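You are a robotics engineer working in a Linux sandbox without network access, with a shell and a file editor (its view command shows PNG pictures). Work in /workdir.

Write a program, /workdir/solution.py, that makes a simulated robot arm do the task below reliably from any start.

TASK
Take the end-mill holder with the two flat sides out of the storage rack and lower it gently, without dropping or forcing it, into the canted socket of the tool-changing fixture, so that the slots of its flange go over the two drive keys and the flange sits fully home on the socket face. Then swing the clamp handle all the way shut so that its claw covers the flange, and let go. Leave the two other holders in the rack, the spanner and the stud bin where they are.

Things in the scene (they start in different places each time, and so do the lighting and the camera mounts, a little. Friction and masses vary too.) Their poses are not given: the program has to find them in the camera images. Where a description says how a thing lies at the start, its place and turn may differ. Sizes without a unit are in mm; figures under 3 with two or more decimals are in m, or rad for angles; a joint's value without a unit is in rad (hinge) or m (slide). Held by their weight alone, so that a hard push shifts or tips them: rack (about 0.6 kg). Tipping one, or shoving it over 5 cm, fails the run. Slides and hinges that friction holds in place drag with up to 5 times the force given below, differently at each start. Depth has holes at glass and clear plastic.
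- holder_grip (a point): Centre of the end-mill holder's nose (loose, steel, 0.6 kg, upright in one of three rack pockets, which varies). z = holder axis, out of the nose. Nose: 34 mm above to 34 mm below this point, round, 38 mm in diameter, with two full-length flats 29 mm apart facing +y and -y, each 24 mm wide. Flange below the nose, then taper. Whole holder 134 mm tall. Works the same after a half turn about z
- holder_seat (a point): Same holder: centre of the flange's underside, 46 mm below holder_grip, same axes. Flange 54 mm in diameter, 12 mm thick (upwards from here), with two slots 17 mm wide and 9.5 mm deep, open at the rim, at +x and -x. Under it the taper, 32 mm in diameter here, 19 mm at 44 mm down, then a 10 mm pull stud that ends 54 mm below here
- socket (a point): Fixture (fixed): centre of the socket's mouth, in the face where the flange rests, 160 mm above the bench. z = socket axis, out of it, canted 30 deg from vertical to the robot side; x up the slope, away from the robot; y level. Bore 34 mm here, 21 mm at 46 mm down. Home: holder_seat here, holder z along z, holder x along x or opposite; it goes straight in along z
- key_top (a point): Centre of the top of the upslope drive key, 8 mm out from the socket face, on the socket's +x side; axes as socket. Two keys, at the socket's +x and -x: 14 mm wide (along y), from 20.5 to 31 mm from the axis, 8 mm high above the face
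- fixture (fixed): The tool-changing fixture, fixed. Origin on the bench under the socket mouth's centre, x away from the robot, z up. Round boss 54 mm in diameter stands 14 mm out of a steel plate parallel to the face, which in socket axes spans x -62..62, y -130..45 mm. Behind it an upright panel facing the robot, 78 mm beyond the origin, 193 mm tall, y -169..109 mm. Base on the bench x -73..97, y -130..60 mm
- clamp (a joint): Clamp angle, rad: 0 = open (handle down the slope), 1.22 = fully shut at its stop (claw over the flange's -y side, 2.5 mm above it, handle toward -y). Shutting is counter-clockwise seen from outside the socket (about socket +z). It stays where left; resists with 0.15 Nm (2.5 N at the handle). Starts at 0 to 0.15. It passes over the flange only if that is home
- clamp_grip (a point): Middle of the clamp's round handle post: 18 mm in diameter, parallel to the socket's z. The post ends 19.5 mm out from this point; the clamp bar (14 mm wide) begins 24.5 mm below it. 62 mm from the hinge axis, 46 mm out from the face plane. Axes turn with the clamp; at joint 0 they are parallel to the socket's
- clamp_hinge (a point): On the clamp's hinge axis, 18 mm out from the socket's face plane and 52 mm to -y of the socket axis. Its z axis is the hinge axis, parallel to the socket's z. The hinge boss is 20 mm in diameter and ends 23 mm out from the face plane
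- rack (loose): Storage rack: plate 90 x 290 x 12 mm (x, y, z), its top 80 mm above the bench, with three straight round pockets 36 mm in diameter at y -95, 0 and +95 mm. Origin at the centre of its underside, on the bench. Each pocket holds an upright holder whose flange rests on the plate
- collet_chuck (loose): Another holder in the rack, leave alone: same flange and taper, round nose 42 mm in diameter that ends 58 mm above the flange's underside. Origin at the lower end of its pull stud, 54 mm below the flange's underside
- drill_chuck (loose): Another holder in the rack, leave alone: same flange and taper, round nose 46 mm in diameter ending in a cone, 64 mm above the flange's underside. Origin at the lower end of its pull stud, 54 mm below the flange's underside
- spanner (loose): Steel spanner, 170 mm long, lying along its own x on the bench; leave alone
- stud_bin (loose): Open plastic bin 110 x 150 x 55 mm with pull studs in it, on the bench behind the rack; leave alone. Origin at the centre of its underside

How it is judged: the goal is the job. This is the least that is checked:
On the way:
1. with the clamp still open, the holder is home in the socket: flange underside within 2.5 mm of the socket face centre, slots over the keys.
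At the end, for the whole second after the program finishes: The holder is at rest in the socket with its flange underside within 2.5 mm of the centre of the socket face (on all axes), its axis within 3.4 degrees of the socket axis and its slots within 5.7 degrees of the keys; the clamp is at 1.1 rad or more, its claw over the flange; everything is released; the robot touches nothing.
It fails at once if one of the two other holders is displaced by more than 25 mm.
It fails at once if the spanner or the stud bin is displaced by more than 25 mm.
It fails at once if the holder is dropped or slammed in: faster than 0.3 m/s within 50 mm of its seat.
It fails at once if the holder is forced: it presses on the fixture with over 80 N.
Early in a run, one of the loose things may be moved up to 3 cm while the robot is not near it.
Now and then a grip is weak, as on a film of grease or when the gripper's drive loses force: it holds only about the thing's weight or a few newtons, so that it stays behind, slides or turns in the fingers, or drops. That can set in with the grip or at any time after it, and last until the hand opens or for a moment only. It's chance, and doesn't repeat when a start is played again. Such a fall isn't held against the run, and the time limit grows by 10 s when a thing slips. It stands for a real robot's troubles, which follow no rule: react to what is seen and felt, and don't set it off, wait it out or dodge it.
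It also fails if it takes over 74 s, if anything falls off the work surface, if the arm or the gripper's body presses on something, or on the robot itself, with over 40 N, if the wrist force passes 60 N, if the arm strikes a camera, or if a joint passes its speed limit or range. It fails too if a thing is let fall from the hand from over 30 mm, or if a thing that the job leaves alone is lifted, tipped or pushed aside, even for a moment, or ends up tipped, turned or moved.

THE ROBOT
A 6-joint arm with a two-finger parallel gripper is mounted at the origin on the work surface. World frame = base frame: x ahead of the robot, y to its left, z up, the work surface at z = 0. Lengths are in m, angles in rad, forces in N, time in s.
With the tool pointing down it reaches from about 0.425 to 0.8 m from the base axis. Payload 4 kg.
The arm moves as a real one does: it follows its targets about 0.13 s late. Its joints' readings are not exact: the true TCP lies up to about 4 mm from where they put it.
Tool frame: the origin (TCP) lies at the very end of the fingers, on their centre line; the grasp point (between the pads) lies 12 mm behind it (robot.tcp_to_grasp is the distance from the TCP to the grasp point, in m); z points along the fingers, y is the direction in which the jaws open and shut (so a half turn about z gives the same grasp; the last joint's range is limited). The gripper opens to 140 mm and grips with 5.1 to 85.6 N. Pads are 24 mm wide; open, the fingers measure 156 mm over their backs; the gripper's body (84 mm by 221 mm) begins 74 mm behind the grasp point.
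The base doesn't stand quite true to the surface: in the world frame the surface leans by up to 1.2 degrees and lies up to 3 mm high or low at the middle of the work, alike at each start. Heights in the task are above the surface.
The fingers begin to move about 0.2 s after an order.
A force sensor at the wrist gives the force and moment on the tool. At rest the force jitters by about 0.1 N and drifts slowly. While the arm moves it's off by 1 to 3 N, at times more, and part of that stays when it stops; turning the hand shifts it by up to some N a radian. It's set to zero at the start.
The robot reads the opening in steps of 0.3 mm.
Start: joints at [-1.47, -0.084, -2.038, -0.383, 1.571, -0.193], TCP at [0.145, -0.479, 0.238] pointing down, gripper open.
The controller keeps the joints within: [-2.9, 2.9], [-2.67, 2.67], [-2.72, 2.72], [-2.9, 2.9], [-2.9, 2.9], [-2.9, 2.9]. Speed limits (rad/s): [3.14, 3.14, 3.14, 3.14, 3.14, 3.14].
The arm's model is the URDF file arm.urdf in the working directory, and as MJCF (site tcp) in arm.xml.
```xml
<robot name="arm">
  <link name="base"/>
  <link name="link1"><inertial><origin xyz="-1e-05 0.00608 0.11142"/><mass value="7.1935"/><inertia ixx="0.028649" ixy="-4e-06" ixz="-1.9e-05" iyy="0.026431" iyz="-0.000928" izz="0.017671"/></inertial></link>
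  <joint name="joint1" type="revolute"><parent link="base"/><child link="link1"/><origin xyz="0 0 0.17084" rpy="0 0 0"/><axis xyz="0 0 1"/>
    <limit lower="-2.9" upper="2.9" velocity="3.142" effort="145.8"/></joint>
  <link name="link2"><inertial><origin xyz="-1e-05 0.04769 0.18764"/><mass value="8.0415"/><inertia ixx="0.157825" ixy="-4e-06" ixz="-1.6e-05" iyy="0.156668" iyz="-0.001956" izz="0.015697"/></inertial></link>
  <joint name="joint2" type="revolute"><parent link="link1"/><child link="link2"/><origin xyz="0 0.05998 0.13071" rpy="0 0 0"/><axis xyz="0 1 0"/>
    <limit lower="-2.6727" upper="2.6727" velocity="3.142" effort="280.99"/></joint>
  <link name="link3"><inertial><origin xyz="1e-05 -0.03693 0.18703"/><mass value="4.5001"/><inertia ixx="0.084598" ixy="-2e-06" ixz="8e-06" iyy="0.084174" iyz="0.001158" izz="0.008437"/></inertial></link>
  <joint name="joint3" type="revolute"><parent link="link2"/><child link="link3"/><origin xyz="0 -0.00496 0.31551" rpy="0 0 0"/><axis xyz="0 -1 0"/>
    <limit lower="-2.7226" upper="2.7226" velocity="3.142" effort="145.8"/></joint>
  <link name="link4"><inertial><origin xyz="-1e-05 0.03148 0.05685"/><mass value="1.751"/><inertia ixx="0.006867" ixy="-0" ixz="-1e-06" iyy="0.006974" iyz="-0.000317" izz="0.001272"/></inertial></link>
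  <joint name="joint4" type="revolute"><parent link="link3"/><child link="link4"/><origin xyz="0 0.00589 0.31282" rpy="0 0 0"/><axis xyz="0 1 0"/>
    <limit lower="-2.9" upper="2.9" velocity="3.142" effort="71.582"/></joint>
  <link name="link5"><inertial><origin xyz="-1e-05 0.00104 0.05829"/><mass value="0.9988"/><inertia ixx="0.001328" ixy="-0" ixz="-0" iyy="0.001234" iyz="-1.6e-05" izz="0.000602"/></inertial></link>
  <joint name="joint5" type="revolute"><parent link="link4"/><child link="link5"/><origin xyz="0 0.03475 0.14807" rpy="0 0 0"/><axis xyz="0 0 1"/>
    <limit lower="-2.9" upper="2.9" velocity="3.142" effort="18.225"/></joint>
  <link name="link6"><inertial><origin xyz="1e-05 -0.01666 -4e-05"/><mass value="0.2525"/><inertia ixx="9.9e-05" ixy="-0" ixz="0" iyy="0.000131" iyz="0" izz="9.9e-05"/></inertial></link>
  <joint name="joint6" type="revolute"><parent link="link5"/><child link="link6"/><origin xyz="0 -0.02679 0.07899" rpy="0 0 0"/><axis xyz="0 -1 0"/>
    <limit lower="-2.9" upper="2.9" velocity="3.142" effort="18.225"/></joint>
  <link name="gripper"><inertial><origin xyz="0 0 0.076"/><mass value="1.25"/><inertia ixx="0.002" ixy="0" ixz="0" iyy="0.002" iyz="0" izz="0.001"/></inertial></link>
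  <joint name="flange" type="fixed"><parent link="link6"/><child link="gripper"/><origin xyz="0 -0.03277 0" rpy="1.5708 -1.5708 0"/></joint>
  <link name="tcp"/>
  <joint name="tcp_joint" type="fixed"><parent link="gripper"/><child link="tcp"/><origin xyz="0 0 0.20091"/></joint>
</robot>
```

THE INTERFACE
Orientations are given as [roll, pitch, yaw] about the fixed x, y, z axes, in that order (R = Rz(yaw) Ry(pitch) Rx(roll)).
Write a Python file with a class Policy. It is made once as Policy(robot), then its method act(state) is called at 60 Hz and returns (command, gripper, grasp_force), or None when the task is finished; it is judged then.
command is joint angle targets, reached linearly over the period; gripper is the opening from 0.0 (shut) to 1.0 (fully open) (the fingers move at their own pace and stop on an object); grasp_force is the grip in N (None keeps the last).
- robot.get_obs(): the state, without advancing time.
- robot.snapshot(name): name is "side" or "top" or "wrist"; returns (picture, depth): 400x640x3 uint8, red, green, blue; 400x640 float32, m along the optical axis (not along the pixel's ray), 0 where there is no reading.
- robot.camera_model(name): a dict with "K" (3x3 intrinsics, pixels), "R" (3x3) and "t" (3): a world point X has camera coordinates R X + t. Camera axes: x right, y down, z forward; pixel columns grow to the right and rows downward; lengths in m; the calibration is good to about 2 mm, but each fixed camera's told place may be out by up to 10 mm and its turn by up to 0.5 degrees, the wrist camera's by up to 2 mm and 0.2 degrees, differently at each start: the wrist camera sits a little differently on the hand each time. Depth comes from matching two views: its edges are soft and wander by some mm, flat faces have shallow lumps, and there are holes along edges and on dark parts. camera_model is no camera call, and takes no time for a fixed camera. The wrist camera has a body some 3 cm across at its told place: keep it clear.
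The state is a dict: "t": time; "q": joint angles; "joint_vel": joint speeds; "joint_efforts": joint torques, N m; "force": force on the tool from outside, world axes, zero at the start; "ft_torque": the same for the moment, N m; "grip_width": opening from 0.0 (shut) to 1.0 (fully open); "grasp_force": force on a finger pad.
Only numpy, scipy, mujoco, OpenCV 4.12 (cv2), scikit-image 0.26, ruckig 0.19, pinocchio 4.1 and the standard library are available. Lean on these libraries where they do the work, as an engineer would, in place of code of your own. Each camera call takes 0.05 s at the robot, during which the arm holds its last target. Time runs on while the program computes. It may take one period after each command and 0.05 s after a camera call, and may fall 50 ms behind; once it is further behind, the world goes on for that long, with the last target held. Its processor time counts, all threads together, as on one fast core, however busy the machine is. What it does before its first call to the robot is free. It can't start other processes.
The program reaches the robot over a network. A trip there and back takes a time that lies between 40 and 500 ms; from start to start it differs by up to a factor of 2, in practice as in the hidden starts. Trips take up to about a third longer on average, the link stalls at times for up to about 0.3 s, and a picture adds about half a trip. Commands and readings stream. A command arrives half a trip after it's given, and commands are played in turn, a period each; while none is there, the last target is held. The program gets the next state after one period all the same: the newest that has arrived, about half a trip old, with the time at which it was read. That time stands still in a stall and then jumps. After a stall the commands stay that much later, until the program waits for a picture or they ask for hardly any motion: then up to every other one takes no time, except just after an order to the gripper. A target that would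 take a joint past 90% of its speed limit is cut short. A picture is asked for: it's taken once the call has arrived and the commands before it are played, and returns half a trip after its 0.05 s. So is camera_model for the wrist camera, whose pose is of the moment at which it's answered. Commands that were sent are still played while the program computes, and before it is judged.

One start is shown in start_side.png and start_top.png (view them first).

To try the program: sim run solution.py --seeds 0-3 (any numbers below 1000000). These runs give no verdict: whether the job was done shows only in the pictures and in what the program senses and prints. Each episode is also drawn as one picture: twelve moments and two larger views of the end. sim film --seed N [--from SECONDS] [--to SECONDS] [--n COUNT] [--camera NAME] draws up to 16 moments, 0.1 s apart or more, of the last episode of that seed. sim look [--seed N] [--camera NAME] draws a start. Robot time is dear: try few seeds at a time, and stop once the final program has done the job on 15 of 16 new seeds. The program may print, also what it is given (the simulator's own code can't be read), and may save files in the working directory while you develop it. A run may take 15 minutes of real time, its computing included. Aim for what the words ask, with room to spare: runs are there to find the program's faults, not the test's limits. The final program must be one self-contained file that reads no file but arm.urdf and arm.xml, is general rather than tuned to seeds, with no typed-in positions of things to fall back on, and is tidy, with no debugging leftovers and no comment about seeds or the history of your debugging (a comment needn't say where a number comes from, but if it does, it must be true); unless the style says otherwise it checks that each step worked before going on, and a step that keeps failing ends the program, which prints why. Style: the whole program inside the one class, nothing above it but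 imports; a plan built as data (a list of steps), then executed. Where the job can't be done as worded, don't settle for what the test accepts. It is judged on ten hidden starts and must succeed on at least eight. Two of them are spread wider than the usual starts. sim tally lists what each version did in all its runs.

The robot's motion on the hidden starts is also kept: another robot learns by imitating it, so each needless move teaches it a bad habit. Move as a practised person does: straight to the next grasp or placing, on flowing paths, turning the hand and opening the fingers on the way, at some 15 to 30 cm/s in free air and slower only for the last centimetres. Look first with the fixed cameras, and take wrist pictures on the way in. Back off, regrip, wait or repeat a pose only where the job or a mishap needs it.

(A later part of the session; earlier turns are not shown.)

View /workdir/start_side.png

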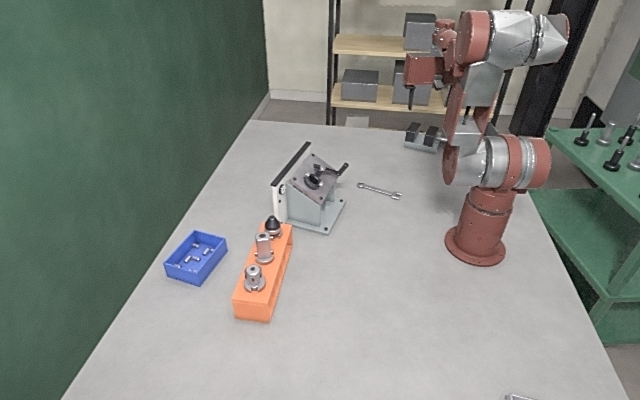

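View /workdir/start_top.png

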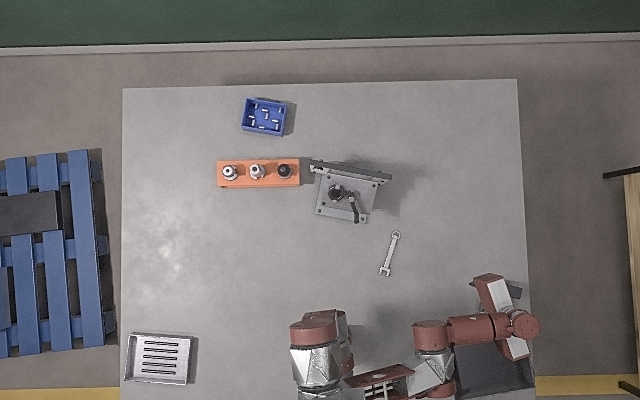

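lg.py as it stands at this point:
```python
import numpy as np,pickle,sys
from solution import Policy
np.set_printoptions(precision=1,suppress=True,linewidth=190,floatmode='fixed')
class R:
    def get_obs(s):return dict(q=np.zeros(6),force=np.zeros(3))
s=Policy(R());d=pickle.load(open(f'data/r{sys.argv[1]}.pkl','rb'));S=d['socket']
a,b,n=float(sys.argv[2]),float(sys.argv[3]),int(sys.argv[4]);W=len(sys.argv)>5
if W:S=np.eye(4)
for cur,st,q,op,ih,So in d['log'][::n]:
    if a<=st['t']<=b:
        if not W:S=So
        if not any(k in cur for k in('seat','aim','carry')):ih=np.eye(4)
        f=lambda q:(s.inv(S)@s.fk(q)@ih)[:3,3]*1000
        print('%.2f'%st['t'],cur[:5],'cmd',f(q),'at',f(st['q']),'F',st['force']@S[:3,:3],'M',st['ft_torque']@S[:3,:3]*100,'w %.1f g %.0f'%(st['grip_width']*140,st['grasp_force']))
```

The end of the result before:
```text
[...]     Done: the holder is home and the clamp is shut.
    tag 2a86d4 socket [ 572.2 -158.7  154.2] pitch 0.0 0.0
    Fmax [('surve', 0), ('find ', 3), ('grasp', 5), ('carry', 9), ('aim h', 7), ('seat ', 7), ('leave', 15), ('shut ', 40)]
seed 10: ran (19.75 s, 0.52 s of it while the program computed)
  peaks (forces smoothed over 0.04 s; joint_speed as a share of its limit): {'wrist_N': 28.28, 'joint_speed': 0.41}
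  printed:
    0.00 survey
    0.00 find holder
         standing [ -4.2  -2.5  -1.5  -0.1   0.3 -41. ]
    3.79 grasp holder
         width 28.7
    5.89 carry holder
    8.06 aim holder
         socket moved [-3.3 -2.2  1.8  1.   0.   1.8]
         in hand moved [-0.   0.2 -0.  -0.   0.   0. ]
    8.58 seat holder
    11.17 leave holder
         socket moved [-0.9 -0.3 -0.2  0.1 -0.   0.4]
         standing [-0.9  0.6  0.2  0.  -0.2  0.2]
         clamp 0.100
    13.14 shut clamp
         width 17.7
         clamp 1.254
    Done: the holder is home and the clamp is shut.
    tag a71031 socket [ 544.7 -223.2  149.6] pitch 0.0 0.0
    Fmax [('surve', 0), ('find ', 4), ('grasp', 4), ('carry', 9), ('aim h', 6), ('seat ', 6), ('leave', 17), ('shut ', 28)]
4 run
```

```bash
cd /workdir; python lg.py 2a86d4 14.2 17.3 4; python lg.py b09faf 11.6 12.8 3; python lg.py 001f9c 17 19.3 4
```

```text
14.22 shut  cmd [-58.1 -73.7  41.5] at [-59.6 -73.6  44.0] F [-0.6  0.6 -0.7] M [ 0.2 68.9 -0.5] w 46.1 g 0
14.29 shut  cmd [-58.1 -73.7  41.5] at [-59.5 -73.6  41.5] F [-0.9  0.4 -0.7] M [-0.2 69.6 -1.7] w 46.1 g 0
14.36 shut  cmd [-58.1 -73.7  41.5] at [-58.7 -73.8  41.4] F [-0.0  0.4 -0.2] M [ 0.3 66.6 -1.0] w 46.1 g 0
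14.43 shut  cmd [-58.1 -73.7  41.5] at [-57.9 -74.1  41.8] F [-0.3  0.3  0.4] M [-0.2 65.8 -0.6] w 46.1 g 0
14.49 shut  cmd [-58.1 -73.7  41.5] at [-57.8 -74.0  41.9] F [-0.5  0.4  0.3] M [ 1.0 67.6 -0.9] w 41.1 g 0
14.56 shut  cmd [-58.1 -73.7  41.5] at [-57.8 -74.0  41.9] F [-0.3  0.4 -0.0] M [ 0.5 67.3 -1.3] w 29.0 g 0
14.62 shut  cmd [-58.1 -73.7  41.5] at [-57.8 -73.0  41.6] F [-3.4  7.5  9.1] M [126.3 136.4   3.4] w 17.7 g 15
14.69 shut  cmd [-58.0 -73.8  41.5] at [-57.8 -73.1  41.6] F [-5.5  8.4  9.6] M [198.0 177.2   7.1] w 17.7 g 15
14.76 shut  cmd [-57.7 -74.7  41.5] at [-57.8 -73.1  41.6] F [-5.4  7.6  8.7] M [169.4 178.3   6.0] w 17.7 g 15
14.82 shut  cmd [-56.9 -76.6  41.5] at [-57.8 -73.1  41.6] F [-5.5  7.3  8.4] M [161.0 175.8   5.9] w 17.7 g 15
14.88 shut  cmd [-55.6 -79.5  41.5] at [-57.8 -73.1  41.6] F [-5.1  7.7  8.7] M [171.7 172.0   6.5] w 17.7 g 15
14.96 shut  cmd [-53.6 -83.2  41.5] at [-57.8 -73.2  41.6] F [-6.8  9.4 10.8] M [201.9 202.9  -3.1] w 17.7 g 15
15.03 shut  cmd [-50.9 -87.4  41.5] at [-57.3 -74.1  41.6] F [-7.7 10.4 12.6] M [221.1 234.5   5.5] w 17.7 g 15
15.09 shut  cmd [-47.9 -91.4  41.6] at [-56.6 -75.9  41.5] F [-10.2  12.6  15.7] M [264.9 274.5  19.0] w 17.7 g 15
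15.16 shut  cmd [-44.6 -95.1  41.7] at [-55.3 -78.9  41.5] F [-9.9 11.7 16.7] M [267.7 280.1  19.9] w 17.7 g 15
15.22 shut  cmd [-41.0 -98.5  41.7] at [-53.4 -82.8  41.5] F [-10.9  11.6  16.6] M [260.4 286.4  20.1] w 17.7 g 15
15.29 shut  cmd [ -37.2 -101.6   41.8] at [-50.9 -86.9  41.6] F [-10.6  11.2  15.8] M [251.8 290.2  20.2] w 17.7 g 15
15.36 shut  cmd [ -33.1 -104.4   41.9] at [-48.1 -90.9  41.6] F [-10.8  10.8  15.5] M [244.1 295.6  19.4] w 17.7 g 15
15.43 shut  cmd [ -28.8 -106.9   42.0] at [-45.0 -94.7  41.6] F [-10.9  10.9  14.7] M [242.3 294.6  19.5] w 17.7 g 15
15.49 shut  cmd [ -24.3 -109.0   42.0] at [-41.6 -98.1  41.6] F [-11.3  10.8  14.9] M [242.3 292.1  19.0] w 17.7 g 15
15.56 shut  cmd [ -19.8 -110.7   42.1] at [ -38.0 -101.3   41.6] F [-11.1  11.0  14.9] M [239.0 296.6  19.6] w 17.7 g 15
15.62 shut  cmd [ -15.7 -112.0   42.1] at [ -34.2 -104.2   41.6] F [-10.9  10.6  15.2] M [234.1 304.3  19.9] w 17.7 g 15
15.68 shut  cmd [ -12.1 -112.8   42.2] at [ -30.6 -106.5   41.7] F [-11.7  10.5  14.7] M [229.2 312.0  19.2] w 17.7 g 15
15.76 shut  cmd [  -8.9 -113.4   42.3] at [ -26.0 -109.0   41.7] F [-12.4   9.4  15.1] M [220.8 323.0  19.6] w 17.7 g 15
15.82 shut  cmd [  -6.2 -113.7   42.3] at [ -22.0 -110.8   41.7] F [-12.3   9.3  15.0] M [212.9 331.6  19.0] w 17.7 g 15
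15.88 shut  cmd [  -4.0 -113.9   42.4] at [ -18.7 -112.0   41.7] F [-13.0   8.7  14.1] M [205.5 339.1  18.7] w 17.7 g 15
15.96 shut  cmd [  -2.2 -114.0   42.4] at [ -15.0 -113.2   41.7] F [-13.1   8.6  13.9] M [194.6 347.0  19.5] w 17.7 g 15
16.02 shut  cmd [  -0.7 -114.0   42.5] at [ -12.2 -113.9   41.7] F [-13.5   8.2  13.7] M [185.9 354.0  19.4] w 17.7 g 15
16.09 shut  cmd [   0.5 -114.0   42.5] at [  -9.8 -114.4   41.7] F [-13.7   8.1  13.6] M [176.9 358.2  19.5] w 17.7 g 15
16.16 shut  cmd [   1.4 -114.0   42.6] at [  -7.8 -114.7   41.7] F [-14.1   7.5  13.3] M [169.8 363.0  18.9] w 17.7 g 15
16.22 shut  cmd [   2.2 -114.0   42.6] at [  -6.4 -114.9   41.7] F [-14.4   7.0  13.0] M [163.2 366.3  19.4] w 17.7 g 15
16.29 shut  cmd [   2.8 -113.9   42.7] at [  -5.0 -115.0   41.7] F [-14.4   6.8  13.0] M [155.6 369.2  18.9] w 17.7 g 15
16.36 shut  cmd [   3.3 -113.9   42.7] at [  -3.9 -115.1   41.7] F [-14.3   6.4  12.5] M [149.8 370.6  20.3] w 17.7 g 15
16.43 shut  cmd [   3.8 -113.9   42.7] at [  -3.2 -115.2   41.7] F [-16.1   7.8  14.3] M [180.4 412.7  19.3] w 17.7 g 15
16.49 shut  cmd [   4.0 -113.9   42.8] at [  -3.2 -115.3   41.6] F [-19.5  10.2  18.9] M [239.2 479.4   8.6] w 17.7 g 15
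16.56 shut  cmd [   0.4 -114.6   42.2] at [  -3.1 -115.3   41.6] F [-21.8  12.2  22.1] M [283.1 533.0   4.5] w 17.7 g 15
16.62 shut  cmd [  -3.1 -115.3   41.7] at [  -3.0 -115.3   41.5] F [-23.8  13.9  25.1] M [328.4 585.3   4.9] w 17.7 g 15
16.69 shut  cmd [  -3.2 -115.3   41.6] at [  -3.0 -115.3   41.5] F [-25.2  15.4  27.0] M [356.9 614.5   5.8] w 17.7 g 15
16.75 shut  cmd [  -3.2 -115.3   41.6] at [  -3.0 -115.3   41.5] F [-23.0  15.0  26.0] M [345.5 564.0   6.1] w 17.7 g 15
16.82 shut  cmd [  -3.2 -115.3   41.6] at [  -2.3 -114.8   41.4] F [ 0.9  0.8 -0.3] M [ 8.1 47.8 -2.1] w 20.4 g 0
16.89 shut  cmd [  -3.2 -115.3   41.7] at [  -2.0 -114.5   41.6] F [-0.6  0.8  0.4] M [ 5.3 64.7 -2.6] w 31.4 g 0
16.95 shut  cmd [  -3.2 -115.3   42.3] at [  -2.6 -114.9   41.5] F [-1.7  0.5  0.3] M [-0.0 72.3 -2.3] w 37.4 g 0
17.02 shut  cmd [  -3.2 -115.3   44.9] at [  -2.9 -114.8   41.4] F [-1.0  0.4  0.2] M [ 2.6 67.0 -1.9] w 39.4 g 0
17.09 shut  cmd [  -3.2 -115.3   50.7] at [  -2.9 -114.9   41.4] F [-0.7  0.3  0.3] M [ 1.6 64.8 -2.2] w 39.7 g 0
17.15 shut  cmd [  -3.2 -115.3   59.5] at [  -3.1 -114.9   41.4] F [-0.8  0.4 -0.3] M [ 1.5 65.6 -2.0] w 40.1 g 0
17.23 shut  cmd [  -3.2 -115.3   69.9] at [  -3.7 -114.9   42.4] F [-0.9  0.3 -0.5] M [ 1.4 65.4 -2.6] w 40.1 g 0
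17.29 shut  cmd [  -3.2 -115.3   80.1] at [  -4.4 -114.8   45.6] F [-0.8 -0.1 -1.3] M [ 1.3 67.9 -2.4] w 40.1 g 0
11.68 seat  cmd [0.0 0.0 0.1] at [ 0.2 -0.1  1.4] F [-3.3 -0.1 -4.6] M [  0.0 139.7  -1.4] w 28.7 g 25
11.72 seat  cmd [ 0.0  0.0 -0.1] at [ 0.2 -0.1  1.4] F [-3.2 -0.3 -4.5] M [ -0.5 139.6   0.2] w 28.7 g 25
11.77 seat  cmd [ 0.0  0.0 -0.2] at [ 0.2 -0.1  1.4] F [-3.5 -0.3 -4.7] M [ -0.5 139.7  -0.2] w 28.7 g 25
11.82 seat  cmd [ 0.0  0.0 -0.4] at [ 0.1 -0.0  1.2] F [-3.4 -0.0 -4.8] M [  0.2 139.3  -0.0] w 28.7 g 25
11.88 seat  cmd [ 0.0  0.0 -0.6] at [0.0 0.0 1.0] F [-3.5  0.2 -4.7] M [ -0.0 140.2  -0.8] w 28.7 g 25
11.92 seat  cmd [ 0.0  0.0 -0.8] at [0.0 0.0 0.8] F [-3.3  0.1 -4.7] M [  1.4 140.8   0.4] w 28.7 g 25
11.93 seat  cmd [ 0.0  0.0 -0.9] at [-0.0  0.0  0.8] F [-3.2  0.1 -4.8] M [  0.1 140.9  -0.6] w 28.7 g 25
12.03 seat  cmd [ 0.1  0.0 -1.1] at [0.0 0.0 0.4] F [-3.2  0.1 -4.7] M [ -0.1 140.4  -1.1] w 28.7 g 25
12.07 seat  cmd [ 0.1  0.1 -1.3] at [0.0 0.0 0.3] F [-3.4  0.2 -4.8] M [  0.3 140.0   0.1] w 28.7 g 25
12.12 seat  cmd [ 0.1  0.1 -1.5] at [0.0 0.0 0.1] F [-3.4 -0.0 -4.5] M [ -0.1 140.9  -0.9] w 28.7 g 25
12.18 seat  cmd [ 0.1  0.1 -1.6] at [ 0.1 -0.1  0.0] F [-4.0  0.3 -3.6] M [  7.4 147.1  -0.7] w 28.7 g 25
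12.22 seat  cmd [ 0.1  0.1 -1.8] at [ 0.2 -0.2  0.0] F [-3.3  0.2 -2.6] M [ 10.2 149.9  -0.8] w 28.7 g 25
12.28 seat  cmd [ 0.1  0.1 -2.0] at [ 0.4 -0.4  0.0] F [-3.7  0.4 -1.4] M [ 17.0 157.1  -1.4] w 28.7 g 25
12.32 leave cmd [ 1.3  0.9 35.5] at [ 1.7  0.4 37.7] F [-4.0  0.8 -0.1] M [ 23.0 163.2  -0.9] w 28.7 g 25
12.37 leave cmd [ 1.3  0.9 35.5] at [ 1.8  0.2 37.6] F [-4.2  1.0  1.4] M [ 29.0 168.7  -0.7] w 28.7 g 25
12.43 leave cmd [ 1.3  0.9 35.5] at [ 1.9  0.1 37.6] F [-4.4  1.0  3.1] M [ 38.8 176.5  -0.7] w 28.7 g 25
12.47 leave cmd [ 1.3  0.9 35.5] at [ 2.0  0.0 37.6] F [-5.1  1.8  6.0] M [ 65.1 197.6  -0.6] w 28.7 g 25
12.53 leave cmd [ 1.3  0.9 35.5] at [ 2.2 -0.1 37.6] F [-5.4  2.2  7.0] M [ 76.8 204.6  -0.9] w 28.7 g 25
12.57 leave cmd [ 1.3  0.9 35.5] at [ 2.3 -0.1 37.5] F [-6.1  3.0  9.2] M [101.7 220.7   1.4] w 28.7 g 25
12.62 leave cmd [ 1.3  0.9 35.5] at [ 2.3 -0.2 37.5] F [-7.8  5.2 12.8] M [149.9 258.6   0.9] w 28.7 g 25
12.68 leave cmd [ 1.3  0.9 35.5] at [ 2.3 -0.2 37.5] F [-9.1  6.6 15.5] M [179.6 282.6   0.4] w 28.7 g 25
12.72 leave cmd [ 1.3  0.9 35.5] at [ 2.4 -0.2 37.5] F [-10.6   8.3  18.9] M [223.0 316.8   3.5] w 28.7 g 25
12.78 leave cmd [ 1.3  0.9 35.5] at [ 2.4 -0.2 37.5] F [-11.4   8.7  19.6] M [239.4 330.3   3.8] w 28.7 g 25
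17.02 shut  cmd [ -28.9 -106.8   42.0] at [-42.8 -98.0  41.9] F [-5.1  5.1  9.2] M [117.4 206.8  22.3] w 17.7 g 15
17.09 shut  cmd [ -24.5 -108.9   42.1] at [ -39.3 -101.3   42.0] F [-5.0  5.8  9.2] M [118.2 204.9  22.4] w 17.7 g 15
17.16 shut  cmd [ -20.4 -110.5   42.2] at [ -35.6 -104.3   42.0] F [-4.8  5.7  8.4] M [110.5 210.3  22.1] w 17.7 g 15
17.23 shut  cmd [ -16.7 -111.7   42.2] at [ -31.7 -107.1   42.0] F [-5.4  4.7  8.7] M [103.8 215.1  23.1] w 17.7 g 15
17.29 shut  cmd [ -13.5 -112.5   42.3] at [ -27.7 -109.4   42.0] F [-5.5  3.9  7.6] M [ 92.8 220.5  22.5] w 17.7 g 15
17.36 shut  cmd [ -10.7 -113.1   42.3] at [ -23.9 -111.4   42.0] F [-5.8  4.3  7.2] M [ 82.9 225.4  23.7] w 17.7 g 15
17.43 shut  cmd [  -8.3 -113.4   42.4] at [ -20.4 -112.8   42.0] F [-5.4  3.1  7.4] M [ 71.3 229.6  23.4] w 17.7 g 15
17.49 shut  cmd [  -6.3 -113.7   42.4] at [ -17.3 -113.9   42.1] F [-6.4  2.2  6.8] M [ 61.1 232.5  23.9] w 17.7 g 15
17.56 shut  cmd [  -4.6 -113.8   42.5] at [ -14.7 -114.8   42.1] F [-6.5  2.4  6.9] M [ 50.7 235.9  24.7] w 17.7 g 15
17.60 shut  cmd [  -3.1 -113.9   42.5] at [ -13.2 -115.2   42.1] F [-6.9  2.0  6.7] M [ 44.9 236.7  23.9] w 17.7 g 15
17.60 shut  cmd [  -1.7 -114.0   42.6] at [ -13.2 -115.2   42.1] F [-6.9  2.0  6.7] M [ 44.9 236.7  23.9] w 17.7 g 15
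17.76 shut  cmd [  -0.4 -114.0   42.6] at [  -9.1 -116.1   42.1] F [-6.4  1.4  5.4] M [ 19.0 237.7  26.1] w 17.7 g 15
17.82 shut  cmd [   0.5 -114.0   42.7] at [  -8.6 -116.2   42.1] F [-6.8  1.5  5.7] M [ 24.5 237.7  26.0] w 17.7 g 15
17.89 shut  cmd [   1.4 -114.0   42.7] at [  -8.2 -116.2   42.1] F [-7.8  1.9  6.5] M [ 36.6 243.7  26.5] w 17.7 g 15
17.96 shut  cmd [   2.2 -114.0   42.7] at [  -7.2 -116.3   42.1] F [-6.6  1.1  5.8] M [ 19.8 239.7  24.8] w 17.7 g 15
18.02 shut  cmd [   2.9 -113.9   42.8] at [  -6.1 -116.5   42.1] F [-6.8  0.9  5.4] M [ 11.2 240.9  25.6] w 17.7 g 15
18.09 shut  cmd [   3.5 -113.9   42.8] at [  -5.0 -116.6   42.1] F [-6.6  0.6  5.0] M [  4.2 241.6  25.7] w 17.7 g 15
18.16 shut  cmd [   4.0 -113.9   42.8] at [  -4.1 -116.7   42.1] F [-6.7  0.2  4.7] M [ -0.6 242.3  25.7] w 17.7 g 15
18.23 shut  cmd [   4.5 -113.8   42.8] at [  -3.3 -116.8   42.1] F [-7.0 -0.2  4.6] M [ -8.1 241.9  26.0] w 17.7 g 15
18.29 shut  cmd [   5.0 -113.8   42.9] at [  -2.6 -116.9   42.1] F [-6.6 -0.2  4.4] M [-13.5 241.9  26.3] w 17.7 g 15
18.36 shut  cmd [   5.5 -113.8   42.9] at [  -2.3 -117.0   42.1] F [-10.2   2.3   7.9] M [ 41.6 309.2  21.2] w 17.7 g 15
18.43 shut  cmd [   4.5 -114.2   42.8] at [  -2.3 -117.0   42.0] F [-12.9   4.8  11.7] M [105.0 372.6  14.4] w 17.7 g 15
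18.49 shut  cmd [  -0.3 -116.1   42.3] at [  -2.2 -117.0   42.0] F [-15.3   6.9  14.6] M [149.4 423.5   7.5] w 17.7 g 15
18.56 shut  cmd [  -2.3 -117.0   42.1] at [  -2.2 -117.1   41.9] F [-17.2   8.9  17.2] M [193.7 473.2   3.1] w 17.7 g 15
18.62 shut  cmd [  -2.3 -117.0   42.1] at [  -2.1 -117.1   41.8] F [-19.2  10.7  19.5] M [238.9 523.6   1.9] w 17.7 g 15
18.69 shut  cmd [  -2.3 -117.0   42.1] at [  -2.1 -117.1   41.8] F [-20.3  11.7  20.8] M [264.3 547.3   4.7] w 17.7 g 15
18.75 shut  cmd [  -2.3 -117.0   42.1] at [  -2.1 -117.1   41.8] F [-18.2  11.5  19.9] M [258.1 497.7   5.4] w 17.7 g 15
18.82 shut  cmd [  -2.3 -117.0   42.1] at [  -1.3 -116.6   41.8] F [ 3.2  1.3 -0.5] M [11.2 44.8 -2.0] w 20.4 g 0
18.89 shut  cmd [  -2.3 -117.0   42.1] at [  -1.1 -116.0   41.5] F [ 1.9  1.2 -0.5] M [ 4.5 59.5 -2.0] w 32.7 g 0
18.96 shut  cmd [  -2.3 -117.0   43.1] at [  -2.2 -116.6   41.5] F [ 1.0  0.6 -0.2] M [-1.6 68.1 -2.1] w 38.4 g 0
19.02 shut  cmd [  -2.3 -117.0   46.6] at [  -2.3 -116.6   41.4] F [ 1.0  0.5 -0.1] M [ 1.8 66.7 -2.7] w 39.7 g 0
19.09 shut  cmd [  -2.3 -117.0   53.5] at [  -2.2 -116.4   41.5] F [ 1.3  1.0 -0.4] M [ 4.3 64.8 -1.7] w 39.7 g 0
19.16 shut  cmd [  -2.3 -117.0   63.3] at [  -2.4 -116.6   41.5] F [ 0.9  0.5 -0.3] M [ 1.0 66.0 -2.5] w 40.1 g 0
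19.23 shut  cmd [  -2.3 -117.0   74.2] at [  -2.6 -116.6   41.5] F [ 1.5  0.7 -0.5] M [ 1.5 64.7 -2.0] w 40.1 g 0
19.28 shut  cmd [  -2.3 -117.0   84.0] at [  -3.0 -116.5   42.1] F [ 1.2  1.0 -1.0] M [ 2.0 65.5 -2.3] w 40.1 g 0
```

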